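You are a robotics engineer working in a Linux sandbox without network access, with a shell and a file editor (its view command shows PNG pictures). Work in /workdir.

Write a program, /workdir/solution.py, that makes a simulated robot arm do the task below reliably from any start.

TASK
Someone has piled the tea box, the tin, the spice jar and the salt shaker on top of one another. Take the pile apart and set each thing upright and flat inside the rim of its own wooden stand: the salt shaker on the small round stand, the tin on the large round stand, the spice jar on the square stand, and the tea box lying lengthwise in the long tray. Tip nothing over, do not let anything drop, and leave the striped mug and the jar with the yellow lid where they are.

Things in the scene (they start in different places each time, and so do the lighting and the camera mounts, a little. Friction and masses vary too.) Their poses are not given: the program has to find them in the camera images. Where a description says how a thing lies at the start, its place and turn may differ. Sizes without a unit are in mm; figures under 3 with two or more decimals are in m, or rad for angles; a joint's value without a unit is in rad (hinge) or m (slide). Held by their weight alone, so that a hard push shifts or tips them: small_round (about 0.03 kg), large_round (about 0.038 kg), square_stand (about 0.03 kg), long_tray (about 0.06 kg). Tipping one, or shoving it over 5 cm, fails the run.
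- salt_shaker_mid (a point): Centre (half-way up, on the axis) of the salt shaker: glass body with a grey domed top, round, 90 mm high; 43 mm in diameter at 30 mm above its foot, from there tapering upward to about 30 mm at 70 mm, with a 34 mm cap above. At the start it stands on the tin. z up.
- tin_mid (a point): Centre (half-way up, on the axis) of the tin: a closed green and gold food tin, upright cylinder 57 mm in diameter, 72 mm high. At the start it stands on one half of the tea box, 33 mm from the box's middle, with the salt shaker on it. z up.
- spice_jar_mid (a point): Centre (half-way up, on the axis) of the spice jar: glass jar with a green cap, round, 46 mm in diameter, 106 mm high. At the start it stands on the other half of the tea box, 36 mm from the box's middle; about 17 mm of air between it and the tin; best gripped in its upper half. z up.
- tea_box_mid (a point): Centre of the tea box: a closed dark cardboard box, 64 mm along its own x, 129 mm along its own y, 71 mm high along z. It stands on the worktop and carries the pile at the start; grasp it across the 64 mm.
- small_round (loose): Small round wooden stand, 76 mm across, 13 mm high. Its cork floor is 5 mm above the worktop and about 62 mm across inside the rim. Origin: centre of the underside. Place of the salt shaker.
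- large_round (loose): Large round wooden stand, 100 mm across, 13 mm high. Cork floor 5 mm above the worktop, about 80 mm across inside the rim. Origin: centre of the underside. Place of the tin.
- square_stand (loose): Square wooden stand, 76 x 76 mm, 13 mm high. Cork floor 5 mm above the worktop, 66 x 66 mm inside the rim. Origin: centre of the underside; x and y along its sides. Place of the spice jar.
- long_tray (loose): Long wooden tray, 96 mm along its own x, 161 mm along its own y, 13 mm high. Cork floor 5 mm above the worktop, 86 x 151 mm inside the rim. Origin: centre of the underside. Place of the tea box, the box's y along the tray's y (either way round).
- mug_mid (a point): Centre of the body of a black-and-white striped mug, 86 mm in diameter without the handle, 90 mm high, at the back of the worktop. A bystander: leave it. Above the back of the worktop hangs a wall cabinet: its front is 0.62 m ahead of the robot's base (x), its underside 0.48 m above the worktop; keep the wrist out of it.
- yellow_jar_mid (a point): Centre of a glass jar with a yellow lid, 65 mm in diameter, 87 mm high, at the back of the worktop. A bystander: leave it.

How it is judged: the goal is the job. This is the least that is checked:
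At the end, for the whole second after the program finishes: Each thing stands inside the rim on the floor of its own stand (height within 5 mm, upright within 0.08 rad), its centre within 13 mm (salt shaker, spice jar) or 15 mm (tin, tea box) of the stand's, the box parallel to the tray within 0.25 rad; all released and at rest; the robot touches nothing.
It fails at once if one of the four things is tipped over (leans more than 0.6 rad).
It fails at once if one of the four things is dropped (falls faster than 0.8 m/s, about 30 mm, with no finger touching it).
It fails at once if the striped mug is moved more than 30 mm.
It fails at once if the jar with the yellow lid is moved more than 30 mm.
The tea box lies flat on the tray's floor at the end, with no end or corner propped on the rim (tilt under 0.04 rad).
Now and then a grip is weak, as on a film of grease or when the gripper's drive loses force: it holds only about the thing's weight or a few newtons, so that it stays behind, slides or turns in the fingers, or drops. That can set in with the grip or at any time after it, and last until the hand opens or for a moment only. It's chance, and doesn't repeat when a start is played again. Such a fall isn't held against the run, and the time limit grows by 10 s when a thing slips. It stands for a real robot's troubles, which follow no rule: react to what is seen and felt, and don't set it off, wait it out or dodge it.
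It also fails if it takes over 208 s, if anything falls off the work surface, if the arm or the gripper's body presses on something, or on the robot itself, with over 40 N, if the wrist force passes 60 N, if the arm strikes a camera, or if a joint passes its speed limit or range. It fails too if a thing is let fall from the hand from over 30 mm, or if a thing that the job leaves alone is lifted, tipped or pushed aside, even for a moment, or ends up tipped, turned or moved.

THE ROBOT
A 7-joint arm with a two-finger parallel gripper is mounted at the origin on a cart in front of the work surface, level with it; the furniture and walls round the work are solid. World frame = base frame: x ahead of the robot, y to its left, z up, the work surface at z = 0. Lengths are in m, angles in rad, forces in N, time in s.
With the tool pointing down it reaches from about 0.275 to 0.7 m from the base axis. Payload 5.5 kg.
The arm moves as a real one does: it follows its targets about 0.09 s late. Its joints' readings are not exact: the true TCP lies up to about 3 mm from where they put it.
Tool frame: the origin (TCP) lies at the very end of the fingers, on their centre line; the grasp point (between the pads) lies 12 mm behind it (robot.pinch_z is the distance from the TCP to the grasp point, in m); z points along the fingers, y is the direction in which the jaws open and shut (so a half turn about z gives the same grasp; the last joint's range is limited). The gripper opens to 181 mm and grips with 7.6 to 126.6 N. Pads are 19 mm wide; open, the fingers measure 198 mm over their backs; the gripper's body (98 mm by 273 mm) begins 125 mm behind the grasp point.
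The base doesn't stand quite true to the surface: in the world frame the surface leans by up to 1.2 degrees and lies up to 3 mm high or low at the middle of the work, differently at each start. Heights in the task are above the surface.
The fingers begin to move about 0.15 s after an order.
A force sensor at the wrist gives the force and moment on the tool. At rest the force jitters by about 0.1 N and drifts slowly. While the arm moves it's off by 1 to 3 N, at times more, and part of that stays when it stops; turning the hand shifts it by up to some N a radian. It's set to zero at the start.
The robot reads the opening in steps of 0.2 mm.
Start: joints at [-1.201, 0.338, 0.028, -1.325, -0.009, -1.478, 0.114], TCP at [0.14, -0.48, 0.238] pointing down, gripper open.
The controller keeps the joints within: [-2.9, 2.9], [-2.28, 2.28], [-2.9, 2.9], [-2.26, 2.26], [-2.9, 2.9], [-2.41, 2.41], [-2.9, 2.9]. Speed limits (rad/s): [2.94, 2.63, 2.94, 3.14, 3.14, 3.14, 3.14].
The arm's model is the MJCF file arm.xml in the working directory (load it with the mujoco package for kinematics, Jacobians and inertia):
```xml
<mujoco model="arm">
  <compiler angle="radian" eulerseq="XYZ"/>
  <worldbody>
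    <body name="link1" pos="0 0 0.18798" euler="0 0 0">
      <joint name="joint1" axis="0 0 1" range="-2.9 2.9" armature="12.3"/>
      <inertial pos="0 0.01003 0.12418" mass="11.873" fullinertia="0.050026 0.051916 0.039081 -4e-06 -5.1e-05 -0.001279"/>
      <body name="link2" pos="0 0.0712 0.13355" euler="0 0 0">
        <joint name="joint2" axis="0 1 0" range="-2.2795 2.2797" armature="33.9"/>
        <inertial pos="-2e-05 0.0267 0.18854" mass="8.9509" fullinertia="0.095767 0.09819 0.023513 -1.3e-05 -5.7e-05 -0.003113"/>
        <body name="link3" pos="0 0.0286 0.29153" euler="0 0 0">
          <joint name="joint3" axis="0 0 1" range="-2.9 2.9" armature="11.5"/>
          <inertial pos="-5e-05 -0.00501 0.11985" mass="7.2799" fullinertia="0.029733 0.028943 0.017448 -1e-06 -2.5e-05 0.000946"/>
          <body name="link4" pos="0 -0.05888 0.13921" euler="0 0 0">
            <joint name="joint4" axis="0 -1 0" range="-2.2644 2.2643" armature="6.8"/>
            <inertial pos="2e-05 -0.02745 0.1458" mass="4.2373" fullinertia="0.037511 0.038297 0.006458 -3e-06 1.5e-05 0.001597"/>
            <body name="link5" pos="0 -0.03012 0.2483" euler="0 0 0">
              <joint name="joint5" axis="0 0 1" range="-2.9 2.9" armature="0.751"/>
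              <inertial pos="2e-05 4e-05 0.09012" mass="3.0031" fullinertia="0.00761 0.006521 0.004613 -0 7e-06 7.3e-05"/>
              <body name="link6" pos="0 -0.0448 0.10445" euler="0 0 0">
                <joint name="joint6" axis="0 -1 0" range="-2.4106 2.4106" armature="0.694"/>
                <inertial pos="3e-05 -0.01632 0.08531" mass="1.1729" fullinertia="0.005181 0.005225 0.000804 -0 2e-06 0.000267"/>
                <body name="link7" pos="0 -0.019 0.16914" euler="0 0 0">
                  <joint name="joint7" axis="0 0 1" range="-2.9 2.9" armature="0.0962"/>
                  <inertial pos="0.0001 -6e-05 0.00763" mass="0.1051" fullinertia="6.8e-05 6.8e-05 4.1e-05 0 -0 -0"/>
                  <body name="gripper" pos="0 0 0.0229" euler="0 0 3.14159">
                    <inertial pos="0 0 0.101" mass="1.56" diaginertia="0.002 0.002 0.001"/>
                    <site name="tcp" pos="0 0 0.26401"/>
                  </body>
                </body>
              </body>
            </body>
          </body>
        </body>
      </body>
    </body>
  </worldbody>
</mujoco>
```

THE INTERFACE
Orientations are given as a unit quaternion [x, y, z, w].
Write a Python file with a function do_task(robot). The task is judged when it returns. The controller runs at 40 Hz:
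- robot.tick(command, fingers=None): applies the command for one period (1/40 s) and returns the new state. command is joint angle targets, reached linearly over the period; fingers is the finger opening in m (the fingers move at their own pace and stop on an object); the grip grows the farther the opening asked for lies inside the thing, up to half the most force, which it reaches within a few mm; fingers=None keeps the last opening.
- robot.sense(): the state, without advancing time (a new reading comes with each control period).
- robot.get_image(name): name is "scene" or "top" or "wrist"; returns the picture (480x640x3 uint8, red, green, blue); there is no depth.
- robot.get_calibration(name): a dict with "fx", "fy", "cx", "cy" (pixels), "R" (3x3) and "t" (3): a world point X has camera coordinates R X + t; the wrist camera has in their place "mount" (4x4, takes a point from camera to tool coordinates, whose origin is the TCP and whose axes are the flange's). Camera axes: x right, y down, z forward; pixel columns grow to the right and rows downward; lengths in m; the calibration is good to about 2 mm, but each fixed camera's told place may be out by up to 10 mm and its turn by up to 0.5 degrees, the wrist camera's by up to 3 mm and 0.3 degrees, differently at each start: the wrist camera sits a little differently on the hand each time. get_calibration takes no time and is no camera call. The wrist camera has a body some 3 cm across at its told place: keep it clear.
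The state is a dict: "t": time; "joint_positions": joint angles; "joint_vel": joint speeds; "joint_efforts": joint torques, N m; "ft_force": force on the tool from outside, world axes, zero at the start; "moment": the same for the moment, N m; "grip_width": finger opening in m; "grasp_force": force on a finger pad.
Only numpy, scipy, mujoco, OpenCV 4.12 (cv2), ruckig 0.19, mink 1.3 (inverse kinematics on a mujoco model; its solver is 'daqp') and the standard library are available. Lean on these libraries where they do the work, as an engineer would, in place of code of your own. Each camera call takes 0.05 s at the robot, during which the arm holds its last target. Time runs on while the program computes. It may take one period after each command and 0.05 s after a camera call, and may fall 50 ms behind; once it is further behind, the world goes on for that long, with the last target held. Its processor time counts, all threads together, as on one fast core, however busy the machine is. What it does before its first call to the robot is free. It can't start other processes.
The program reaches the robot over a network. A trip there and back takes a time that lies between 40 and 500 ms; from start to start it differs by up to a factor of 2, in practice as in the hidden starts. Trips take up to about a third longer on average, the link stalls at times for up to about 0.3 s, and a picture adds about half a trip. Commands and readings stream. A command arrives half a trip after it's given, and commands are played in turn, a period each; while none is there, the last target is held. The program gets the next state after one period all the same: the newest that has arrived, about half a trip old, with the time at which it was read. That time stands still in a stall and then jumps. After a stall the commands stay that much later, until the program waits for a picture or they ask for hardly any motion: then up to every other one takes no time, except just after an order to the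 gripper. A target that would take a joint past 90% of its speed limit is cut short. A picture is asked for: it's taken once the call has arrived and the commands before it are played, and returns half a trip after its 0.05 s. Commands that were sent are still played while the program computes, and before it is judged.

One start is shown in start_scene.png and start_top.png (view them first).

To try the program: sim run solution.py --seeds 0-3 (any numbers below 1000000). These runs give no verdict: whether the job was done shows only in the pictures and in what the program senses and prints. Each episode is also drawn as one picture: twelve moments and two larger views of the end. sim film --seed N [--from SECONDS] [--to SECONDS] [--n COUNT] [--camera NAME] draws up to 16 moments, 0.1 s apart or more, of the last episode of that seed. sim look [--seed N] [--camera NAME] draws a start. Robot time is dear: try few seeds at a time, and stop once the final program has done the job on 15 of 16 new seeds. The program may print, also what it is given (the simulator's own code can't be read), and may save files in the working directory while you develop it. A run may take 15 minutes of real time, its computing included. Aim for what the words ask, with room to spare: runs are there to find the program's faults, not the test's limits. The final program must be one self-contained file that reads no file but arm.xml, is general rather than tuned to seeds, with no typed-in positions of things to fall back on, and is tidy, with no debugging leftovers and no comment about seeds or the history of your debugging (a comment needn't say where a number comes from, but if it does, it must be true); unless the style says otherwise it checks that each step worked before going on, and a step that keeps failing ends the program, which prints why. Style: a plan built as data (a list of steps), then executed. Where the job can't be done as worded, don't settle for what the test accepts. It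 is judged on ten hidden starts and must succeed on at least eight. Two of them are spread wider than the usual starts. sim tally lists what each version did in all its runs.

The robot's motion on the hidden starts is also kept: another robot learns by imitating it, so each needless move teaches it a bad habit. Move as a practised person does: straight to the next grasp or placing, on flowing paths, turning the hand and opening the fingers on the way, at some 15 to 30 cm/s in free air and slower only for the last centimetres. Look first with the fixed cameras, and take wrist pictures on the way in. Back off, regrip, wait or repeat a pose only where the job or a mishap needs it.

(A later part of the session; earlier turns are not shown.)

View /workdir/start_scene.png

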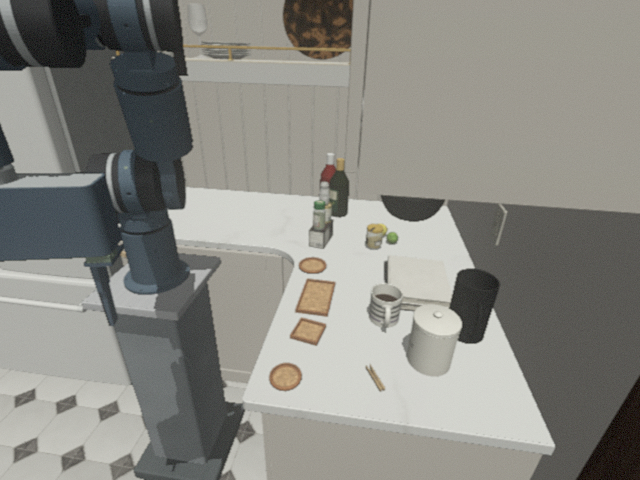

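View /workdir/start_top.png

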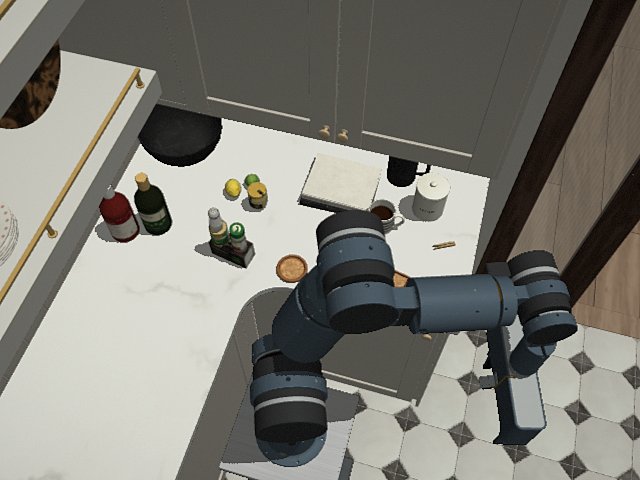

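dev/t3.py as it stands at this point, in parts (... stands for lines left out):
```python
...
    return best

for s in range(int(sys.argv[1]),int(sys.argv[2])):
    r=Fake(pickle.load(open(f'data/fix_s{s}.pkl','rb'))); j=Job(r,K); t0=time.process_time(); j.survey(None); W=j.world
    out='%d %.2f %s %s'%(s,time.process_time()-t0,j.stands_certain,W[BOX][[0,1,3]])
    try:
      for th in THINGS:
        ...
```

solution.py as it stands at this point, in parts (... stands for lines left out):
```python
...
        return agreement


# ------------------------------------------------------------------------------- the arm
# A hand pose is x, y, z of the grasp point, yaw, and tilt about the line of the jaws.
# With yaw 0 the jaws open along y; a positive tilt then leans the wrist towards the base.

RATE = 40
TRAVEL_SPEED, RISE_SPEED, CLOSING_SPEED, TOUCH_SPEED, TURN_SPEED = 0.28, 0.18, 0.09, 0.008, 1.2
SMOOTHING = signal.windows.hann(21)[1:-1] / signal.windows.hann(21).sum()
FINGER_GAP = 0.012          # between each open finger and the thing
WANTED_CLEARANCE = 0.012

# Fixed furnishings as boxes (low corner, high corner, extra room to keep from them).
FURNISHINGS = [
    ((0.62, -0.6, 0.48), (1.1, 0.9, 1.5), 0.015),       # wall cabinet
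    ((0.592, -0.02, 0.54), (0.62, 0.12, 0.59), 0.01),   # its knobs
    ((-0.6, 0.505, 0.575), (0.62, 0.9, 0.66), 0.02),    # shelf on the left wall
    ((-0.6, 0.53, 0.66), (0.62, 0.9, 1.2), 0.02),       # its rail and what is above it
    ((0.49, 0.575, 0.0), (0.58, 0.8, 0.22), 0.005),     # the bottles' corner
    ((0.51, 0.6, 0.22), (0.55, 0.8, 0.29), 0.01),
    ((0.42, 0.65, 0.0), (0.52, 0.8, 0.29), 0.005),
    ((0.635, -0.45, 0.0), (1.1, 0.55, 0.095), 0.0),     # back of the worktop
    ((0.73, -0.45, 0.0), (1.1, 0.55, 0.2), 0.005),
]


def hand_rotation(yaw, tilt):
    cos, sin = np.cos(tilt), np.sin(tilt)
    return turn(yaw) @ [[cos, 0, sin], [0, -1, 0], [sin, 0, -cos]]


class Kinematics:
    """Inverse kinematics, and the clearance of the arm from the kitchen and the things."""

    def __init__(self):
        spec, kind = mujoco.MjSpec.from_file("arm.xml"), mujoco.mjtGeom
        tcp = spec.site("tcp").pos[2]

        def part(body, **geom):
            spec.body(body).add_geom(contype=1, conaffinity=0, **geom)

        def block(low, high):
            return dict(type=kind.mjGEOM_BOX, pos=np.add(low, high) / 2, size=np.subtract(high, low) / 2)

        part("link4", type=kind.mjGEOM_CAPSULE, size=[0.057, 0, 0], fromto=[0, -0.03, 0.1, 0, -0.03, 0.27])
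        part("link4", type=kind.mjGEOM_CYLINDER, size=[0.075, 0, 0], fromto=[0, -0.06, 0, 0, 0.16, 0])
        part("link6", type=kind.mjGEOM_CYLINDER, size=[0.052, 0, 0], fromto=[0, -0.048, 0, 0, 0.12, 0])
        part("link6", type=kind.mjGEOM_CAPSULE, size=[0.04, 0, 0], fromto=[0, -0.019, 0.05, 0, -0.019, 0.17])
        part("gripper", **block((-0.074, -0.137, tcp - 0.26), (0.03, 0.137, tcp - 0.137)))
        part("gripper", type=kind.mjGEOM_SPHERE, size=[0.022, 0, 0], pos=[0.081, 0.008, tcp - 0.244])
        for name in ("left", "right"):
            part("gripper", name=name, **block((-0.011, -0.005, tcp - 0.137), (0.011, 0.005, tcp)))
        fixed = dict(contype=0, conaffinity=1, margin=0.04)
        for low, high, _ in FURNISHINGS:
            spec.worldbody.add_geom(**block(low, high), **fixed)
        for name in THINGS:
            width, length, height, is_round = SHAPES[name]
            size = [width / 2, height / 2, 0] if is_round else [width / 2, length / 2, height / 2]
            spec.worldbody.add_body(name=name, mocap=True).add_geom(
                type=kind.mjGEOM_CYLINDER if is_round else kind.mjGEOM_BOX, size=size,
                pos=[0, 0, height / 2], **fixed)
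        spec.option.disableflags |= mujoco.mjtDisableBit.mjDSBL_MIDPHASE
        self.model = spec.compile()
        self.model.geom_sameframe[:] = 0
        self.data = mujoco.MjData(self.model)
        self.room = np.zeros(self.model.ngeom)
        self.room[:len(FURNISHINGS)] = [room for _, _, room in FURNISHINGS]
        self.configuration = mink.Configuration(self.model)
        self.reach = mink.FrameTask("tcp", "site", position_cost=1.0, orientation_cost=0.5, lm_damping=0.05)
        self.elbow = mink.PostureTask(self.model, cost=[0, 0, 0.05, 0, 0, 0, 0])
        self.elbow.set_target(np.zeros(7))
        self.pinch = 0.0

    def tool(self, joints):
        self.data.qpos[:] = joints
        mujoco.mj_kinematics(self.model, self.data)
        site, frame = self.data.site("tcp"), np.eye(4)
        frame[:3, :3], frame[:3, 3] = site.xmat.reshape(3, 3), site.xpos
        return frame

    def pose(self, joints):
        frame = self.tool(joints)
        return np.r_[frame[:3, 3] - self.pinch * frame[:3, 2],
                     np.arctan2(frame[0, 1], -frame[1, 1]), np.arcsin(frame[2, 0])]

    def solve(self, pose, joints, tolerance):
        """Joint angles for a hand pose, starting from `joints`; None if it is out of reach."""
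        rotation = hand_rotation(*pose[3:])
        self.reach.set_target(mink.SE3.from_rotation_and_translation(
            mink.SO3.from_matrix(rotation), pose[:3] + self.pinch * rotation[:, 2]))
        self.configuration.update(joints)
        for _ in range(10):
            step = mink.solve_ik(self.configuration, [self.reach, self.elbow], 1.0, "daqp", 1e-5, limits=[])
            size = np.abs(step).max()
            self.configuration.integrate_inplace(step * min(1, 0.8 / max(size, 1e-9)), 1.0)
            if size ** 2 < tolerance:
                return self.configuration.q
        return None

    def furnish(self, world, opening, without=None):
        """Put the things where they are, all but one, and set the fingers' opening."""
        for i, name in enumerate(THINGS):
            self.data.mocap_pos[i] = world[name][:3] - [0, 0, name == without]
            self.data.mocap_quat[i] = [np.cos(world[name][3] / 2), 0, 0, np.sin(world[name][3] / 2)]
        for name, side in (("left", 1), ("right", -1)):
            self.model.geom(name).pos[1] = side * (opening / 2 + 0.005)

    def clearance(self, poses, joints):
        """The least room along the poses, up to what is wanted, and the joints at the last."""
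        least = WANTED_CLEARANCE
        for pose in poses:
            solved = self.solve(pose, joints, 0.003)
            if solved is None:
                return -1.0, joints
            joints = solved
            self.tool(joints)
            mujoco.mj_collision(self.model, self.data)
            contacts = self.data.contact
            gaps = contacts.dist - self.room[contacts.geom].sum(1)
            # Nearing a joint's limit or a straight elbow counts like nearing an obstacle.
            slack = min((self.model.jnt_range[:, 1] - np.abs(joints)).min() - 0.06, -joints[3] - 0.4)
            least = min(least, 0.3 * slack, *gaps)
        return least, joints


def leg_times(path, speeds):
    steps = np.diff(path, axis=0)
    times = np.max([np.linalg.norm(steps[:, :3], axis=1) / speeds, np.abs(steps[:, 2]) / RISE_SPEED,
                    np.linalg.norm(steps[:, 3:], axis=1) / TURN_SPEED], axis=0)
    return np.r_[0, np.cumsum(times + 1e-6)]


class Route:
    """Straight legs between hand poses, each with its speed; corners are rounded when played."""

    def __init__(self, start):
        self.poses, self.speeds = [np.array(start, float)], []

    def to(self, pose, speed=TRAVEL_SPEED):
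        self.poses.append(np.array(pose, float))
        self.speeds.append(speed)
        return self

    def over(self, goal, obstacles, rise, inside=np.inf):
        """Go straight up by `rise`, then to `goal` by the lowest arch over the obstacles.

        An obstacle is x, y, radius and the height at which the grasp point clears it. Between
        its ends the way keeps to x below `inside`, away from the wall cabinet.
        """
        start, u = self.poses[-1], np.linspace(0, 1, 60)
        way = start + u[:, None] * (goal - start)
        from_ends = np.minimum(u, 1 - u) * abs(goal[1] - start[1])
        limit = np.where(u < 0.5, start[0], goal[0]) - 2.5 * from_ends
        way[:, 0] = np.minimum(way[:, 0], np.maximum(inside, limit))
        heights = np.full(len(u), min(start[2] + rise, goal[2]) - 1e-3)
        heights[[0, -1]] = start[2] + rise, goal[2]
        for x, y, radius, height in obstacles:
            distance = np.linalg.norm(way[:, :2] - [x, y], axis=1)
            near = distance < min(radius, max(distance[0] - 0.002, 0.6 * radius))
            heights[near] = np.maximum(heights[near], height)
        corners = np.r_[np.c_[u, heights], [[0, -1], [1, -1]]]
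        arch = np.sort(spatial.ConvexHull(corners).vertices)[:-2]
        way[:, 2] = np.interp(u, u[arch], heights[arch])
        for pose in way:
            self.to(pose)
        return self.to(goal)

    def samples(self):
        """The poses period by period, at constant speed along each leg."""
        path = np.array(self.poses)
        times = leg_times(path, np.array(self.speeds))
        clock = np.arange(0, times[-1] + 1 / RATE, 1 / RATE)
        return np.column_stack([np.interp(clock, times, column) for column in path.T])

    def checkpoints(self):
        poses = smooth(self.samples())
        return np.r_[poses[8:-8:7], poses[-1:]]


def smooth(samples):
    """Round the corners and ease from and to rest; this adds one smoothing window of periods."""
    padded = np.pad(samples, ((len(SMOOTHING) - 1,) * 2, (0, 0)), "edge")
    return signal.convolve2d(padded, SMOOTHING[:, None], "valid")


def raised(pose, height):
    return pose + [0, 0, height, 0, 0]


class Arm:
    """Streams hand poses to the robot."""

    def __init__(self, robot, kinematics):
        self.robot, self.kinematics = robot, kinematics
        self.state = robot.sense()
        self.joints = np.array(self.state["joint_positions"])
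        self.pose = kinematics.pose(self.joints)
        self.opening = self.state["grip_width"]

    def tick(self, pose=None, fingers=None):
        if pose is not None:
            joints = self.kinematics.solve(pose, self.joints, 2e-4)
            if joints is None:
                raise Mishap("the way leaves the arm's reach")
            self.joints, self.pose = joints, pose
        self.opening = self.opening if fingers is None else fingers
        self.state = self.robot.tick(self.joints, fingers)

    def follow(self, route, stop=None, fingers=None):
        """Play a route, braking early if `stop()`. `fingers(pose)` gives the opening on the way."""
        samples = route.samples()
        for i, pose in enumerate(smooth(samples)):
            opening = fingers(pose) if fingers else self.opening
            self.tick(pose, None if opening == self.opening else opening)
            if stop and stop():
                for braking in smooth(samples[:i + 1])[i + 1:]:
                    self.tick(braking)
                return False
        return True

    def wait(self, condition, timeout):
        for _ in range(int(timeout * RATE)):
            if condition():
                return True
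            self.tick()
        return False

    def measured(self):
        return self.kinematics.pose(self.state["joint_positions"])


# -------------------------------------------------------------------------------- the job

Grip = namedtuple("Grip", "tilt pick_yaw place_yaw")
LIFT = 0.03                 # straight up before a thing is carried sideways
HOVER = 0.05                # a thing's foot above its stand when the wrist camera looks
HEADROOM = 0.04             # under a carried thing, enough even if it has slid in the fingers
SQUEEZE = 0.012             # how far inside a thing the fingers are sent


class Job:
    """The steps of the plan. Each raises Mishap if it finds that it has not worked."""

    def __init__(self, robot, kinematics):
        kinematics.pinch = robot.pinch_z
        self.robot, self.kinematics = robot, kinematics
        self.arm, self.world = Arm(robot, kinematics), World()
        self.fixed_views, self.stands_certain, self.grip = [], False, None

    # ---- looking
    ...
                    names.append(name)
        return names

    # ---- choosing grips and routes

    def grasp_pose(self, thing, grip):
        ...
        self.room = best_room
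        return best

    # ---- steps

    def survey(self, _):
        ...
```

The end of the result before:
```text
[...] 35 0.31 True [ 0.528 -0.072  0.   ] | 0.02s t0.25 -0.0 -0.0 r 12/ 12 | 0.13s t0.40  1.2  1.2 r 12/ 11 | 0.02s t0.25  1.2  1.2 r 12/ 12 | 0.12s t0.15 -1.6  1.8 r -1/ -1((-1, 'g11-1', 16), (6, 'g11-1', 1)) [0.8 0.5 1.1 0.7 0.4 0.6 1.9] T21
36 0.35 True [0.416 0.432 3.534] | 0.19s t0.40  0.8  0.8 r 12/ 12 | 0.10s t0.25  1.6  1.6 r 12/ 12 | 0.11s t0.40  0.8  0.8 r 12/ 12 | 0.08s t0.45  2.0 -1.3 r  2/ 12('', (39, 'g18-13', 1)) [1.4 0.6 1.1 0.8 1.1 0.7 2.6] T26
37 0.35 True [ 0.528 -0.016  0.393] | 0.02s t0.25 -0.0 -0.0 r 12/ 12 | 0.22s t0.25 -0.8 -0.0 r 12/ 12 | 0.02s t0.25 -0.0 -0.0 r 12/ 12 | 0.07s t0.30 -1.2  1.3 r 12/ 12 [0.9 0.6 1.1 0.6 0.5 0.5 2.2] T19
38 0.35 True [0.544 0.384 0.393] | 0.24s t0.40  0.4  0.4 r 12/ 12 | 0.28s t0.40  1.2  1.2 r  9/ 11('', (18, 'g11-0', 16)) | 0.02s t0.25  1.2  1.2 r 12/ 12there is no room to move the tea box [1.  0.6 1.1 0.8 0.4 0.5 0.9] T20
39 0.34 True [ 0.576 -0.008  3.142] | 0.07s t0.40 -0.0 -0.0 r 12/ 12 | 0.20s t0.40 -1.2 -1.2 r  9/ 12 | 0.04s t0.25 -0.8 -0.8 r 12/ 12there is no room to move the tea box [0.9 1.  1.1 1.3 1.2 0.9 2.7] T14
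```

```bash
cd /workdir; python - <<'E'
s=open('solution.py').read()
a=s.index('# ------------------------------------------------------------------------------- the arm')
b=s.index('# -------------------------------------------------------------------------------- the job')
arm='''# ------------------------------------------------------------------------------- the arm
# A hand pose is x, y, z of the grasp point, then yaw, tilt and roll. With yaw 0 the jaws open
# along y. Tilt turns the hand about the line of the jaws, which an upright thing does not
# feel; a positive tilt leans the wrist away from the camera's side. Roll slants that line.

RATE = 40
TRAVEL_SPEED, RISE_SPEED, CLOSING_SPEED, TOUCH_SPEED = 0.28, 0.18, 0.09, 0.008
TURN_SPEED, JOINT_SPEED = 1.3, 1.7
SMOOTHING = signal.windows.hann(21)[1:-1] / signal.windows.hann(21).sum()
WANTED_ROOM = 0.012

# Fixed furnishings as boxes (low corner, high corner, extra room to keep from them).
FURNISHINGS = [
    ((0.62, -0.6, 0.48), (1.1, 0.9, 1.5), 0.015),       # wall cabinet
    ((0.595, -0.02, 0.545), (0.62, 0.12, 0.585), 0.01),  # its knobs
    ((-0.6, 0.505, 0.575), (0.62, 0.9, 0.66), 0.02),    # shelf on the left wall
    ((-0.6, 0.53, 0.66), (0.62, 0.9, 1.2), 0.02),       # its rail and what is above it
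    ((0.49, 0.575, 0.0), (0.58, 0.8, 0.22), 0.005),     # the bottles' corner
    ((0.51, 0.6, 0.22), (0.55, 0.8, 0.29), 0.01),
    ((0.42, 0.65, 0.0), (0.52, 0.8, 0.29), 0.005),
    ((0.635, -0.45, 0.0), (1.1, 0.55, 0.095), 0.0),     # back of the worktop
    ((0.73, -0.45, 0.0), (1.1, 0.55, 0.2), 0.005),
]


def level_frame(pose):
    """The hand's frame without its tilt: a gripped thing stands along its z."""
    return Rotation.from_euler("ZX", pose[[3, 5]]).as_matrix()


def raised(pose, height):
    return pose + [0, 0, height, 0, 0, 0]


class Kinematics:
    """Inverse kinematics, and the room between the arm and the kitchen and the things."""

    def __init__(self):
        spec, kind = mujoco.MjSpec.from_file("arm.xml"), mujoco.mjtGeom
        tcp = spec.site("tcp").pos[2]

        def part(body, **geom):
            spec.body(body).add_geom(contype=1, conaffinity=0, **geom)

        def rod(body, shape, radius, fromto):
            part(body, type=shape, size=[radius, 0, 0], fromto=fromto)

        def block(name, *extents):
            spec.add_mesh(name=name, uservert=np.ravel(list(itertools.product(*extents))))
            part("gripper", name=name, type=kind.mjGEOM_MESH, meshname=name)

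        rod("link4", kind.mjGEOM_CYLINDER, 0.075, [0, -0.06, 0, 0, 0.16, 0])
        rod("link4", kind.mjGEOM_CAPSULE, 0.057, [0, -0.03, 0.1, 0, -0.03, 0.27])
        rod("link6", kind.mjGEOM_CYLINDER, 0.052, [0, -0.048, 0, 0, 0.12, 0])
        rod("link6", kind.mjGEOM_CAPSULE, 0.04, [0, -0.019, 0.05, 0, -0.019, 0.17])
        part("gripper", type=kind.mjGEOM_SPHERE, size=[0.022, 0, 0], pos=[0.081, 0.008, tcp - 0.244])
        block("body", (-0.074, 0.03), (-0.137, 0.137), (tcp - 0.26, tcp - 0.137))
        for finger in ("left", "right"):
            block(finger, (-0.011, 0.011), (-0.005, 0.005), (tcp - 0.137, tcp))
        obstacle = dict(contype=0, conaffinity=1, margin=0.035)
        for low, high, _ in FURNISHINGS:
            spec.worldbody.add_geom(type=kind.mjGEOM_BOX, pos=np.add(low, high) / 2,
                                    size=np.subtract(high, low) / 2, **obstacle)
        for name in THINGS:
            width, length, height, is_round = SHAPES[name]
            size = [width / 2, height / 2, 0] if is_round else [width / 2, length / 2, height / 2]
            spec.worldbody.add_body(name=name, mocap=True).add_geom(
                type=kind.mjGEOM_CYLINDER if is_round else kind.mjGEOM_BOX, size=size,
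                pos=[0, 0, height / 2], **obstacle)
        spec.option.disableflags |= mujoco.mjtDisableBit.mjDSBL_MIDPHASE    # the fingers get moved
        self.model = spec.compile()
        self.data = mujoco.MjData(self.model)
        self.extra_room = np.zeros(self.model.ngeom)
        self.extra_room[:len(FURNISHINGS)] = [room for _, _, room in FURNISHINGS]
        self.configuration = mink.Configuration(self.model)
        self.reach = mink.FrameTask("tcp", "site", 1.0, orientation_cost=0.5, lm_damping=0.05)
        self.elbow = mink.PostureTask(self.model, cost=[0, 0, 0.05, 0, 0, 0, 0])
        self.elbow.set_target(np.zeros(7))
        self.pinch = 0.0

    def tool(self, joints):
        self.data.qpos[:] = joints
        mujoco.mj_kinematics(self.model, self.data)
        site, frame = self.data.site("tcp"), np.eye(4)
        frame[:3, :3], frame[:3, 3] = site.xmat.reshape(3, 3), site.xpos
        return frame

    def pose(self, joints):
        frame = self.tool(joints)
        yaw, roll, tilt = Rotation.from_matrix(frame[:3, :3] * [1, -1, -1]).as_euler("ZXY")
        return np.r_[frame[:3, 3] - self.pinch * frame[:3, 2], yaw, -tilt, roll]

    def solve(self, pose, joints, last_step=0.06):
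        """Joint angles for a hand pose, starting from `joints`; None if it is out of reach."""
        rotation = Rotation.from_euler("ZXY", [pose[3], pose[5], -pose[4]]).as_matrix() * [1, -1, -1]
        self.reach.set_target(mink.SE3.from_rotation_and_translation(
            mink.SO3.from_matrix(rotation), pose[:3] + self.pinch * rotation[:, 2]))
        self.configuration.update(joints)
        for _ in range(10):
            step = mink.solve_ik(self.configuration, [self.reach, self.elbow], 1.0, "daqp", 1e-5,
                                 limits=[])
            size = np.abs(step).max()
            self.configuration.integrate_inplace(step / max(1, size / 0.8), 1.0)
            if size < last_step:
                return self.configuration.q
        return None

    def furnish(self, poses, opening):
        """Put in the things that have a pose, and set the fingers' opening."""
        for i, name in enumerate(THINGS):
            x, y, z, yaw = poses.get(name, (0, 0, -1, 0))
            self.data.mocap_pos[i] = x, y, z
            self.data.mocap_quat[i] = np.cos(yaw / 2), 0, 0, np.sin(yaw / 2)
        for name, side in (("left", 1), ("right", -1)):
            self.model.geom(name).pos[1] = side * (opening / 2 + 0.005)

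    def room(self, poses, joints, enough=-1.0):
        """The least room along the poses, up to what is wanted, and the joints at the last.

        It gives up as soon as there is less than `enough`.
        """
        least = WANTED_ROOM
        for pose in poses:
            solved = self.solve(pose, joints, 0.1)
            if solved is None:
                return -1.0, joints
            joints = solved
            self.tool(joints)
            mujoco.mj_collision(self.model, self.data)
            gaps = self.data.contact.dist - self.extra_room[self.data.contact.geom].sum(1)
            # Nearing a joint's limit, a straight elbow or a straight wrist counts the same way.
            slack = min(*(self.model.jnt_range[:, 1] - np.abs(joints) - 0.06), *(-joints[[3, 5]] - 0.4))
            least = min(least, 0.3 * slack, *gaps)
            if least < enough:
                break
        return least, joints


class Route:
    """Straight legs between hand poses, each with its speed; corners are rounded when played."""

    def __init__(self, start):
        self.poses, self.speeds = [start], []

    def to(self, pose, speed=TRAVEL_SPEED):
        self.poses.append(pose)
        self.speeds.append(speed)
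        return self

    def over(self, goal, obstacles, rise, bow):
        """Go straight up by `rise`, then to `goal` by the lowest arch over the obstacles.

        An obstacle is x, y, radius and the height at which the grasp point clears it. The way
        is drawn `bow` towards the robot, away from the wall cabinet.
        """
        start, u = self.poses[-1], np.linspace(0, 1, 41)[:, None]
        way = start + u * u * (3 - 2 * u) * (goal - start)
        pull = np.clip(np.array([start[0], goal[0]]) - 0.43, 0, bow)
        way[:, :1] -= 3 * u * (1 - u) * ((1 - u) * pull[0] + u * pull[1])
        along = np.cumsum(np.r_[0, np.linalg.norm(np.diff(way[:, :2], axis=0), axis=1) + 1e-5])
        share = along / along[-1]
        way[:, 3:] = start[3:] + share[:, None] * (goal - start)[3:]
        heights = np.full(len(way), min(start[2] + rise, goal[2]) - 1e-3)
        heights[[0, -1]] = start[2] + rise, goal[2]
        for x, y, radius, height in obstacles:
            distance = np.linalg.norm(way[:, :2] - [x, y], axis=1)
            # What stands close by at the start is in the way only if the way leads towards it.
            near = distance < min(radius, max(distance[0] - 0.002, 0.6 * radius))
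            heights[near] = np.maximum(heights[near], height)
        arch = np.sort(spatial.ConvexHull(np.r_[np.c_[share, heights], [[0, -1], [1, -1]]]).vertices)[:-2]
        way[:, 2] = np.interp(share, share[arch], heights[arch])
        for pose in way:
            self.to(pose)
        return self.to(goal)

    def samples(self, least_times=0.0):
        """The poses period by period, at constant speed along each leg."""
        path = np.array(self.poses)
        legs = np.diff(path, axis=0)
        times = np.max([np.linalg.norm(legs[:, :3], axis=1) / self.speeds,
                        np.abs(legs[:, 2]) / RISE_SPEED,
                        np.linalg.norm(legs[:, 3:], axis=1) / TURN_SPEED], axis=0)
        times = np.r_[0, np.cumsum(np.maximum(times, least_times) + 1e-6)]
        clock = np.arange(0, times[-1] + 1 / RATE, 1 / RATE)
        return np.column_stack([np.interp(clock, times, column) for column in path.T])

    def checkpoints(self):
        poses = smooth(self.samples())
        return np.r_[poses[10:-10:7], poses[-1:]]


def smooth(samples):
    """Round the corners and ease from and to rest; this adds one smoothing window of periods."""
    padded = np.pad(samples, ((len(SMOOTHING) - 1,) * 2, (0, 0)), "edge")
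    return signal.convolve2d(padded, SMOOTHING[:, None], "valid")


class Arm:
    """Streams hand poses to the robot."""

    def __init__(self, robot, kinematics):
        self.robot, self.kinematics = robot, kinematics
        self.state = robot.sense()
        self.joints = np.array(self.state["joint_positions"])
        self.pose = kinematics.pose(self.joints)
        self.opening = self.state["grip_width"]

    def joints_for(self, pose, near, last_step):
        joints = self.kinematics.solve(pose, near, last_step)
        if joints is None:
            raise Mishap("the way leaves the arm's reach")
        return joints

    def tick(self, pose=None, fingers=None):
        if pose is not None:
            self.joints, self.pose = self.joints_for(pose, self.joints, 0.01), pose
        self.opening = self.opening if fingers is None else fingers
        self.state = self.robot.tick(self.joints, fingers)

    def follow(self, route, stop=None, fingers=None):
        """Play a route, braking early if `stop()`. `fingers(pose)` gives the opening on the way."""
        joints = [self.joints]
        for pose in route.poses[1:]:
            joints.append(self.joints_for(pose, joints[-1], 0.1))
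        samples = route.samples(np.abs(np.diff(joints, axis=0)).max(1) / JOINT_SPEED)
        for i, pose in enumerate(smooth(samples)):
            opening = fingers(pose) if fingers else self.opening
            self.tick(pose, None if opening == self.opening else opening)
            if stop and stop():
                for braking in smooth(samples[:i + 1])[i + 1:]:
                    self.tick(braking)
                return False
        return True

    def wait(self, condition, timeout):
        for _ in range(int(timeout * RATE)):
            if condition():
                return True
            self.tick()
        return False

    def measured(self):
        return self.kinematics.pose(self.state["joint_positions"])


'''
s=s[:a]+arm+s[b:]
a=s.index('Grip = namedtuple');b=s.index('class Job')
s=s[:a]+'''LIFT = 0.02                 # straight up before a thing is carried sideways
HOVER = 0.05                # a thing's foot above its stand when the wrist camera looks
HEADROOM = 0.04             # under a carried thing, enough even if it has slid in the fingers
FINGER_GAP = 0.011          # between each open finger and the thing
SQUEEZE = 0.012             # how far inside a thing the fingers are sent

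# The hand's yaw, tilt and roll at the pick and at the place, and the bow of the way between.
Grip = namedtuple("Grip", "pick place bow")


class Planner:
    """Chooses grips and routes among bodies whose x, y, z and yaw are given by name."""

    BOWS = (0.0, 0.07, 0.14)

    def __init__(self, kinematics, poses, thing):
        self.kinematics, self.poses, self.thing = kinematics, poses, thing
        self.others = {name: pose for name, pose in poses.items() if name != thing}
        self.opening = GRIP_WIDTH[thing] + 2 * FINGER_GAP
        # How far the hand must rise from its grip for the fingertips to clear the thing.
        self.clear = SHAPES[thing].height - GRIP_HEIGHT[thing] + kinematics.pinch + 0.018

    def grasp(self, angles):
        return raised(np.r_[self.poses[self.thing][:3], angles], GRIP_HEIGHT[self.thing])

    def release(self, angles):
        return raised(np.r_[self.poses[STAND_OF[self.thing]][:3], angles], CORK + GRIP_HEIGHT[self.thing])

    @staticmethod
    def obstacles(poses, radius, below):
        """Bodies as obstacles to what reaches `radius` round and `below` the grasp point."""
        found = []
        for name, pose in poses.items():
            width, length, height, is_round = SHAPES[name]
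            for along in {(width - length) / 2, 0, (length - width) / 2}:
                found.append((*(pose[:2] + along * turn(pose[3])[:2, 1]),
                              width * (0.5 if is_round else 0.65) + radius, pose[2] + height + below))
        return found

    def carry(self, start, grip):
        """From a grasp to the pose above the thing's stand from which the wrist camera looks."""
        others = {name: pose for name, pose in self.others.items() if name != STAND_OF[self.thing]}
        obstacles = self.obstacles(others, SHAPES[self.thing].length / 2 + 0.025,
                                   GRIP_HEIGHT[self.thing] + HEADROOM)
        return Route(start).over(raised(self.release(grip.place), HOVER), obstacles, LIFT, grip.bow)

    def reach(self, arm, goal):
        """For the empty hand: the most direct route with room enough, or else the roomiest."""
        opening = max(arm.opening, self.opening)
        self.kinematics.furnish(self.others, opening)
        obstacles = self.obstacles(self.poses, opening / 2 + 0.03, self.kinematics.pinch + 0.022)
        best_room, best = -np.inf, None
        for bow in self.BOWS:
            route = Route(arm.pose).over(goal, obstacles, 0.0, bow)
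            room, _ = self.kinematics.room(route.checkpoints(), arm.joints, best_room)
            if room > best_room + 0.002:
                best_room, best = room, route
            if best_room > WANTED_ROOM - 0.002:
                break
        self.room = best_room
        return best

    def candidates(self):
        """The grips that keep the thing upright, or for the box very nearly so."""
        if SHAPES[self.thing].round:
            tilts = (0.1, 0.25, 0.4, 0.55)
            ends = [[(yaw, 0.0) for yaw in np.linspace(-1.6, 1.6, 9)]] * 2
        else:
            tilts = (0.0, 0.15, 0.3, 0.45)
            ends = [[(nearest_turn(self.poses[name][3] + np.pi / 2, side * np.pi / 2, np.pi), -side * roll)
                     for side in (-1, 1) for roll in (0.0, 0.03, 0.06, 0.1)] for name in (BOX, TRAY)]
        return [Grip((pick[0], tilt, pick[1]), (place[0], tilt, place[1]), bow)
                for tilt, pick, place, bow in itertools.product(tilts, *ends, self.BOWS)]

    def grip(self, joints, yaw_before, yaw_after):
        """The grip with the least sum of hand turning and lack of room."""

        def effort(grip):
            yaws = [yaw_before, grip.pick[0], grip.place[0], yaw_after]
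            turns = [abs(a - b) for a, b in zip(yaws, yaws[1:]) if a is not None and b is not None]
            return (sum(turns) + 0.2 * abs(grip.place[0] - grip.pick[0]) + 0.2 * abs(grip.place[0])
                    + 2 * abs(grip.pick[1] - 0.22) + 20 * (abs(grip.pick[2]) + abs(grip.place[2]))
                    + 2 * grip.bow)

        @functools.cache
        def room_at(end, angles):
            self.kinematics.furnish(self.others, self.opening)
            return self.kinematics.room([raised(end(angles), self.clear), end(angles)], joints)

        scale = 0.009       # lacking this much room is as bad as a radian of turning
        best_cost, best = np.inf, None
        for turning, grip in sorted((effort(grip), grip) for grip in self.candidates()):
            if turning > best_cost - 0.1:
                break
            enough = WANTED_ROOM - scale * np.sqrt(min(best_cost - 0.1 - turning, 8))
            room, at_pick = room_at(self.grasp, grip.pick)
            if room > enough:
                room = min(room, room_at(self.release, grip.place)[0])
            if room > enough:
                self.kinematics.furnish(self.others, GRIP_WIDTH[self.thing])
                way = self.carry(self.grasp(grip.pick), grip).checkpoints()
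                room = min(room, self.kinematics.room(way, at_pick, enough)[0])
            if room > enough:
                best_cost, best, self.room = turning + ((WANTED_ROOM - room) / scale) ** 2, grip, room
        if best is None:
            raise Mishap(f"there is no room to move the {self.thing}")
        return best


'''+s[b:]
a=s.index('    # ---- choosing grips');b=s.index('    # ---- steps')
s=s[:a]+'''    def planner(self, thing):
        return Planner(self.kinematics, {name: self.world[name] for name in SHAPES}, thing)

    def foresee_box_yaw(self):
        """The hand's yaw for the box, which the grips before it work round to."""
        poses = {name: self.world[name if name in (BOX, *STANDS) else STAND_OF[name]] for name in SHAPES}
        return Planner(self.kinematics, poses, BOX).grip(self.arm.joints, 0.0, None).pick[0]

'''+s[b:]
open('solution.py','w').write(s)
E
cat > dev/t3.py <<'E'
import sys,pickle,time; sys.path.insert(0,'.')
from solution import *
np.set_printoptions(precision=2,suppress=True,linewidth=200)
class Fake:
    pinch_z=.0115
    def __init__(s,d): s.d=d; s.q=np.array([-1.201, 0.338, 0.028, -1.325, -0.009, -1.478, 0.114]); s.n=0; s.v=0;s.w=(1,)
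    def sense(s): return dict(joint_positions=s.q,grip_width=.18)
    def tick(s,q,f=None):
        s.v=np.maximum(s.v,np.abs(q-s.q)*40); s.q=q.copy(); s.n+=1
        K.tool(q);mujoco.mj_collision(K.model,K.data);c=K.data.contact
        for d,g in zip(c.dist,c.geom):
            if g.min()<9: s.w=min(s.w,(round(float(d),3),'%d-%d'%tuple(g),s.n))
        return s.sense()
    def get_image(s,c): return s.d[c][0]
    def get_calibration(s,c): return s.d[c][1]
K=Kinematics()
for s in range(int(sys.argv[1]),int(sys.argv[2])):
    r=Fake(pickle.load(open(f'data/fix_s{s}.pkl','rb'))); j=Job(r,K); t0=time.process_time(); j.survey(None); W=j.world
    try:
      out=''; by=j.foresee_box_yaw()
      out='%d %.2f %s %s'%(s,time.process_time()-t0,W[BOX][[0,1,3]],W[TRAY][[0,1,3]])
      for th in THINGS:
        t0=time.process_time(); P=j.planner(th); g=P.grip(j.arm.joints,j.arm.pose[3] if th!=SALT else None,by if th!=BOX else None); gp=P.grasp(g.pick); r1=P.room
        rt=P.reach(j.arm,raised(gp,P.clear)); t1=time.process_time()-t0; j.arm.follow(rt.to(gp)); j.arm.opening=GRIP_WIDTH[th]+.024
        rt=P.carry(gp,g); j.arm.follow(rt.to(P.release(g.place)))
        W.mean[W.index[th]]=W[STAND_OF[th]]+[0,0,CORK,0]
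        out+=' | %.2fs t%.2f %4.1f %4.1f b%.2f r%3.0f/%3.0f'%(t1,g.pick[1],g.pick[0],g.place[0],g.bow,r1*1e3,P.room*1e3)
      out+=' roll %.2f %.2f'%(g.pick[2],g.place[2])
    except Mishap as e: out+=str(e)
    print(out,'v%.1f'%np.max(r.v),'T%.0f'%(r.n/40),r.w)
E
export OMP_NUM_THREADS=1; for i in 0 1 2 3; do python dev/t3.py ${i}0 $((i+1))0 > dev/l$i.txt 2>&1 & done; wait; cat dev/l[0-3].txt
```

```text
0 0.59 [0.54 0.1  0.  ] [0.44 0.46 2.86] | 0.06s t0.25  0.4  0.4 b0.00 r 12/ 12 | 0.04s t0.25  0.8  0.8 b0.00 r 10/ 11 | 0.03s t0.25  0.8  0.8 b0.00 r 12/ 12 | 0.09s t0.30  1.6  1.3 b0.00 r 12/ 12 roll -0.10 -0.00 v1.1 T19 (0.022, '11-1', 609)
1 0.85 [ 0.56 -0.09  3.53] [0.45 0.4  3.12] | 0.08s t0.25 -0.4 -0.4 b0.00 r 12/ 12 | 0.13s t0.40 -0.4 -0.4 b0.00 r  8/ 12 | 0.04s t0.25 -0.4 -0.4 b0.00 r 12/ 12 | 0.60s t0.30 -1.2  1.5 b0.00 r 12/ 12 roll 0.00 -0.00 v1.7 T20 (0.021, '7-16', 635)
2 0.55 [ 0.56 -0.02  3.14] [0.45 0.35 3.12] | 0.11s t0.55  0.8  0.8 b0.00 r 12/ 12 | 0.06s t0.25  0.8  0.8 b0.00 r  7/ 10 | 0.06s t0.25  0.8  0.8 b0.00 r 12/  8 | 0.16s t0.00  1.6  1.5 b0.00 r -1/ -2 roll -0.06 -0.00 v1.1 T18 (0.012, '11-1', 585)
3 0.59 [ 0.58 -0.07  0.  ] [0.52 0.36 2.86] | 0.11s t0.40 -0.4 -0.4 b0.00 r 12/ 12 | 0.17s t0.25 -0.8 -0.8 b0.14 r  8/  8 | 0.03s t0.25 -0.8 -0.8 b0.00 r 12/ 12 | 0.26s t0.45 -1.6  1.3 b0.00 r  5/  5 roll 0.10 -0.00 v1.7 T19 (0.005, '7-16', 593)
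4 0.59 [0.52 0.03 0.39] [0.38 0.48 2.86] | 0.10s t0.25 -0.4 -0.4 b0.00 r 12/ 12 | 0.05s t0.25 -0.4 -0.4 b0.00 r  7/ 12 | 0.03s t0.25 -0.4 -0.4 b0.00 r 12/ 12 | 0.20s t0.45 -1.2  1.3 b0.00 r 12/ 12 roll 0.00 -0.00 v1.7 T20 (1,)
5 0.62 [ 0.57 -0.07  0.  ] [0.48 0.48 2.86] | 0.13s t0.40 -0.4 -0.4 b0.00 r 12/ 12 | 0.14s t0.25 -0.8 -0.8 b0.14 r  8/ 10 | 0.03s t0.25 -0.8 -0.8 b0.00 r 12/ 12 | 0.25s t0.45 -1.6  1.3 b0.00 r 12/ 11 roll 0.10 -0.00 v1.7 T20 (0.013, '7-16', 621)
6 0.52 [0.57 0.4  0.  ] [0.54 0.08 3.12] | 0.14s t0.40  0.4  0.4 b0.00 r 12/ 12 | 0.19s t0.25  1.2  1.2 b0.14 r  9/  7 | 0.04s t0.25  1.2  1.2 b0.00 r 12/ 12 | 0.21s t0.15  1.6  1.5 b0.00 r  3/  4 roll -0.06 -0.03 v1.1 T25 (0.011, '11-1', 963)
7 0.38 [ 0.47 -0.02  0.  ] [0.53 0.36 0.26] | 0.16s t0.10  0.8  0.8 b0.07 r  9/ 12 | 0.03s t0.25  0.8  0.8 b0.00 r 10/ 12 | 0.03s t0.25  0.8  0.8 b0.00 r 12/ 12 | 0.06s t0.15  1.6  1.8 b0.00 r 11/ 12 roll -0.00 -0.03 v1.1 T19 (0.026, '11-0', 737)
8 0.56 [0.54 0.37 0.39] [ 0.5  -0.    3.12] | 0.17s t0.40  0.0  0.0 b0.00 r 12/ 12 | 0.28s t0.25  1.2  0.0 b0.14 r 10/  7 | 0.04s t0.25  0.0  0.0 b0.00 r 12/ 12 | 0.23s t0.15  2.0  1.5 b0.00 r 12/ 12 roll -0.10 -0.00 v1.6 T25 (0.022, '0-14', 426)
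9 0.33 [0.41 0.38 2.75] [0.54 0.08 2.86] | 0.05s t0.25  1.2  1.2 b0.00 r 12/ 12 | 0.04s t0.25  1.2  1.2 b0.00 r 11/ 11 | 0.06s t0.25  1.2  1.2 b0.00 r 12/  9 | 0.04s t0.15  1.2  1.3 b0.00 r 12/ 12 roll -0.00 -0.00 v1.1 T23 (0.009, '7-15', 473)
10 0.35 [0.54 0.4  3.14] [0.5  0.1  3.12] | 0.09s t0.40  0.8  0.8 b0.00 r 11/ 11 | 0.03s t0.25  0.8  0.8 b0.00 r  8/ 12 | 0.05s t0.25  1.2  1.2 b0.00 r 12/ 12 | 0.07s t0.15  1.6  1.5 b0.00 r 10/ 10 roll -0.00 -0.00 v1.3 T24 (0.022, '11-1', 808)
11 0.46 [0.36 0.38 3.53] [0.49 0.08 2.86] | 0.12s t0.25  0.4  0.0 b0.00 r 12/ 12 | 0.21s t0.40 -0.4 -0.4 b0.00 r -1/  1 | 0.12s t0.40  0.0  0.0 b0.00 r  8/  2 | 0.07s t0.15  2.0  1.3 b0.00 r 12/ 12 roll -0.00 -0.00 v1.7 T25 (0.026, '11-2', 403)
12 0.40 [ 0.51 -0.04  3.14] [0.48 0.37 2.86] | 0.07s t0.25  0.8  0.8 b0.07 r 11/ 11 | 0.03s t0.25  0.8  0.8 b0.00 r  8/ 12 | 0.03s t0.25  0.8  0.8 b0.00 r 12/ 12 | 0.08s t0.15  1.6  1.3 b0.00 r 10/ 10 roll -0.03 -0.00 v1.1 T18 (0.004, '7-15', 178)
13 0.34 [0.54 0.4  0.  ] [0.52 0.07 0.  ] | 0.08s t0.40  0.8  0.8 b0.00 r 10/ 11 | 0.10s t0.40  0.8  0.8 b0.00 r  9/ 12 | 0.05s t0.25  0.8  0.8 b0.00 r 12/ 12 | 0.04s t0.15  1.6  1.6 b0.00 r 10/ 10 roll -0.00 -0.00 v1.1 T24 (-0.002, '7-15', 225)
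there is no room to move the tea box v0.0 T0 (1,)
15 0.33 [0.4  0.34 0.  ] [0.5  0.04 3.12] | 0.06s t0.10  1.6  1.6 b0.00 r 12/ 12 | 0.04s t0.25  1.6  1.6 b0.07 r 10/ 11 | 0.07s t0.40  1.2  1.2 b0.00 r 12/ 11 | 0.03s t0.15  1.6  1.5 b0.00 r 12/ 12 roll -0.00 -0.00 v1.1 T23 (0.019, '11-1', 234)
16 0.47 [0.5  0.02 0.39] [0.41 0.36 2.86] | 0.09s t0.25 -0.8 -0.8 b0.00 r  7/  7 | 0.04s t0.25 -0.8 -0.8 b0.00 r 12/ 12 | 0.03s t0.25 -0.8 -0.8 b0.00 r 12/ 12 | 0.09s t0.00 -1.2 -1.9 b0.00 r  1/ 12 roll 0.00 0.00 v1.1 T18 (0.025, '0-14', 100)
17 0.35 [0.48 0.38 2.75] [ 0.51 -0.01  0.  ] | 0.08s t0.25  0.8  0.8 b0.00 r 12/ 12 | 0.05s t0.25  0.8  0.8 b0.00 r 12/ 11 | 0.03s t0.25  0.8  0.8 b0.00 r 12/ 12 | 0.04s t0.15  1.2  1.6 b0.00 r  7/ 12 roll -0.00 -0.00 v1.1 T25 (0.016, '11-1', 967)
18 0.41 [ 0.49 -0.09  3.14] [0.55 0.4  0.  ] | 0.12s t0.40  0.8  0.8 b0.07 r  9/ 12 | 0.03s t0.25  0.8  0.8 b0.00 r  8/ 12 | 0.03s t0.25  0.8  0.8 b0.00 r 12/ 12 | 0.06s t0.15  1.6  1.6 b0.00 r  9/ 12 roll -0.00 -0.03 v1.1 T19 (-0.027, '7-15', 203)
19 0.39 [ 0.49 -0.02  5.89] [0.39 0.42 0.  ] | 0.10s t0.25  0.8  0.8 b0.07 r 12/ 12 | 0.04s t0.25  0.8  0.8 b0.00 r 12/ 12 | 0.03s t0.25  0.8  0.8 b0.00 r 12/ 12 | 0.05s t0.30  1.2  1.6 b0.00 r 12/ 12 roll -0.00 -0.00 v1.1 T18 (-0.021, '7-15', 198)
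20 0.47 [0.51 0.41 2.75] [ 0.54 -0.08  3.12] | 0.09s t0.40  0.8  0.8 b0.00 r 12/ 12 | 0.03s t0.25  0.8  0.8 b0.00 r 12/ 11 | 0.05s t0.40  0.8  0.8 b0.00 r 12/ 12 | 0.23s t0.15  1.2  1.5 b0.00 r  2/  2 roll -0.00 -0.10 v1.1 T26 (0.014, '11-1', 1008)
21 0.38 [0.41 0.47 0.  ] [0.52 0.05 0.  ] | 0.05s t0.25  1.6  1.6 b0.00 r 12/ 12 | 0.09s t0.40  1.6  1.2 b0.00 r 11/ 12 | 0.03s t0.25  1.2  1.2 b0.00 r 12/ 12 | 0.09s t0.30  1.6  1.6 b0.00 r 10/ 10 roll -0.00 -0.06 v1.1 T26 (0.022, '11-1', 1032)
22 0.51 [ 0.5  -0.09  0.  ] [0.53 0.42 0.26] | 0.07s t0.25  0.8  0.8 b0.00 r 12/ 12 | 0.03s t0.25  0.8  0.8 b0.00 r 10/ 12 | 0.03s t0.25  0.8  0.8 b0.00 r 12/ 12 | 0.21s t0.30  1.6  1.8 b0.00 r  6/ 12 roll -0.03 -0.06 v1.5 T19 (0.011, '11-1', 663)
23 0.32 [0.55 0.28 2.75] [ 0.5  -0.    3.12] | 0.13s t0.40  0.4  0.4 b0.00 r 12/ 12 | 0.06s t0.25  0.8  0.8 b0.00 r 11/ 12 | 0.04s t0.25  0.8  0.8 b0.00 r 12/ 12 | 0.04s t0.15  1.2  1.5 b0.00 r 12/ 12 roll -0.00 -0.00 v1.1 T23 (0.019, '11-1', 774)
24 0.35 [ 0.5  -0.1   5.89] [0.4  0.43 2.86] | 0.05s t0.25  0.8  0.8 b0.00 r 12/ 12 | 0.05s t0.25  0.8  0.8 b0.07 r 12/ 11 | 0.03s t0.25  0.8  0.8 b0.00 r 12/ 12 | 0.06s t0.30  1.2  1.3 b0.00 r 12/ 12 roll -0.00 -0.00 v1.2 T19 (0.034, '7-15', 162)
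25 0.45 [0.49 0.43 0.  ] [0.53 0.06 3.12] | 0.06s t0.40  1.2  1.2 b0.00 r 11/ 10 | 0.09s t0.40  1.2  1.2 b0.00 r 10/ 12 | 0.04s t0.25  1.2  1.2 b0.00 r 12/ 12 | 0.07s t0.30  1.6  1.5 b0.00 r 10/ 12 roll -0.00 -0.06 v1.1 T24 (0.017, '11-1', 937)
26 0.43 [0.56 0.27 0.  ] [ 0.53 -0.02  2.86] | 0.12s t0.55  0.8  0.8 b0.00 r 12/ 12 | 0.12s t0.25  0.8  0.8 b0.14 r 10/ 10 | 0.04s t0.25  0.8  0.8 b0.00 r 12/ 12 | 0.09s t0.15  1.6  1.3 b0.00 r  8/ 12 roll -0.06 -0.00 v1.1 T23 (-0.022, '7-15', 244)
27 0.48 [0.56 0.09 0.  ] [0.39 0.39 3.12] | 0.15s t0.40  0.0  0.0 b0.00 r 12/ 12 | 0.21s t0.25  0.8  0.4 b0.14 r 10/ 10 | 0.03s t0.25  0.4  0.4 b0.00 r 12/ 12 | 0.12s t0.15  1.6  1.5 b0.00 r 12/ 12 roll -0.10 -0.00 v1.7 T20 (0.021, '7-15', 672)
28 0.36 [0.43 0.36 5.89] [0.51 0.01 0.26] | 0.04s t0.25  1.2  1.2 b0.00 r 12/ 12 | 0.08s t0.55  1.2  1.2 b0.00 r 12/ 12 | 0.10s t0.40  0.8  0.8 b0.00 r 12/ 12 | 0.10s t0.15  1.2  1.8 b0.00 r  6/ 12 roll -0.00 -0.03 v1.6 T24 (0.016, '11-1', 949)
29 0.34 [ 0.55 -0.06  5.89] [0.39 0.43 0.26] | 0.07s t0.25  0.4  0.4 b0.00 r 12/ 12 | 0.10s t0.40  0.4  0.4 b0.00 r  8/ 12 | 0.03s t0.25  0.4  0.4 b0.00 r 12/ 12 | 0.07s t0.30  1.2  1.8 b0.00 r  8/ 12 roll -0.03 -0.00 v1.1 T18 (0.02, '11-1', 640)
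30 0.60 [0.39 0.38 3.53] [0.57 0.05 2.86] | 0.22s t0.25  0.8  0.4 b0.00 r 12/ 12 | 0.09s t0.25  1.2  0.0 b0.00 r  8/ 12 | 0.07s t0.40  0.0  0.0 b0.00 r 12/ 12 | 0.17s t0.15  2.0  1.3 b0.00 r 11/ 12 roll -0.00 -0.06 v1.3 T26 (0.015, '7-15', 1014)
31 0.56 [0.55 0.   0.39] [0.56 0.44 2.86] | 0.12s t0.40 -0.4 -0.4 b0.00 r 12/ 12 | 0.05s t0.25 -0.4 -0.4 b0.00 r  7/ 12 | 0.03s t0.25 -0.4 -0.4 b0.00 r 12/ 12 | 0.14s t0.30 -1.2  1.3 b0.00 r 12/ 12 roll 0.00 -0.00 v1.7 T19 (0.023, '7-16', 204)
32 0.28 [0.5  0.11 0.  ] [0.4  0.44 0.  ] | 0.05s t0.25  0.8  0.8 b0.00 r 12/ 12 | 0.04s t0.25  0.8  0.8 b0.00 r 10/ 11 | 0.02s t0.25  0.8  0.8 b0.00 r 12/ 12 | 0.02s t0.30  1.6  1.6 b0.00 r 12/ 12 roll -0.00 -0.00 v1.7 T19 (0.023, '11-1', 633)
33 0.57 [ 0.56 -0.04  0.  ] [0.44 0.46 0.  ] | 0.13s t0.40 -0.4 -0.4 b0.00 r 12/ 12 | 0.17s t0.25 -0.8 -0.8 b0.14 r  8/  8 | 0.03s t0.25 -0.8 -0.8 b0.00 r 12/ 12 | 0.29s t0.45 -1.6  1.6 b0.00 r 10/  9 roll 0.06 -0.00 v1.7 T19 (0.003, '7-16', 185)
34 0.49 [ 0.49 -0.01  0.  ] [0.55 0.43 0.  ] | 0.09s t0.25  0.8  0.8 b0.00 r 12/ 12 | 0.08s t0.40  0.8  0.8 b0.00 r  9/ 12 | 0.04s t0.25  0.8  0.8 b0.00 r 12/ 12 | 0.12s t0.30  1.6  1.6 b0.00 r  6/  8 roll -0.00 -0.03 v1.6 T19 (0.015, '11-1', 676)
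35 0.52 [ 0.53 -0.07  0.  ] [0.39 0.39 0.26] | 0.08s t0.40  0.8  0.8 b0.00 r 12/ 12 | 0.03s t0.25  0.8  0.8 b0.00 r 10/ 12 | 0.04s t0.25  0.8  0.8 b0.00 r 12/ 12 | 0.12s t0.15  1.6  1.8 b0.00 r 12/ 12 roll -0.10 -0.00 v1.1 T18 (0.024, '11-1', 597)
there is no room to move the tea box v0.0 T0 (1,)
37 0.48 [ 0.53 -0.02  0.39] [0.52 0.45 2.86] | 0.07s t0.25 -0.4 -0.4 b0.00 r 12/ 12 | 0.10s t0.25 -0.4 -0.4 b0.07 r  5/ 12 | 0.05s t0.25 -0.4 -0.4 b0.00 r 12/  3 | 0.15s t0.30 -1.2  1.3 b0.00 r 12/ 12 roll 0.00 -0.00 v1.5 T18 (0.003, '7-16', 396)
38 0.86 [0.54 0.38 0.39] [ 0.48 -0.01  3.12] | 0.20s t0.40  0.0  0.0 b0.00 r  7/  8 | 0.34s t0.25  1.2  0.0 b0.14 r 10/  7 | 0.08s t0.40  0.0 -0.4 b0.00 r 12/ 12 | 0.44s t0.15  2.0 -1.6 b0.00 r 12/ 12 roll -0.10 0.00 v1.7 T26 (0.022, '0-14', 424)
39 0.55 [ 0.58 -0.01  3.14] [0.54 0.32 3.12] | 0.10s t0.40  0.4  0.4 b0.00 r 10/ 12 | 0.08s t0.40  0.8  0.8 b0.00 r  7/ 12 | 0.02s t0.25  0.8  0.8 b0.00 r 12/ 12 | 0.13s t0.00  1.6  1.5 b0.07 r  0/  0 roll -0.10 -0.00 v1.2 T18 (0.005, '7-15', 612)
```

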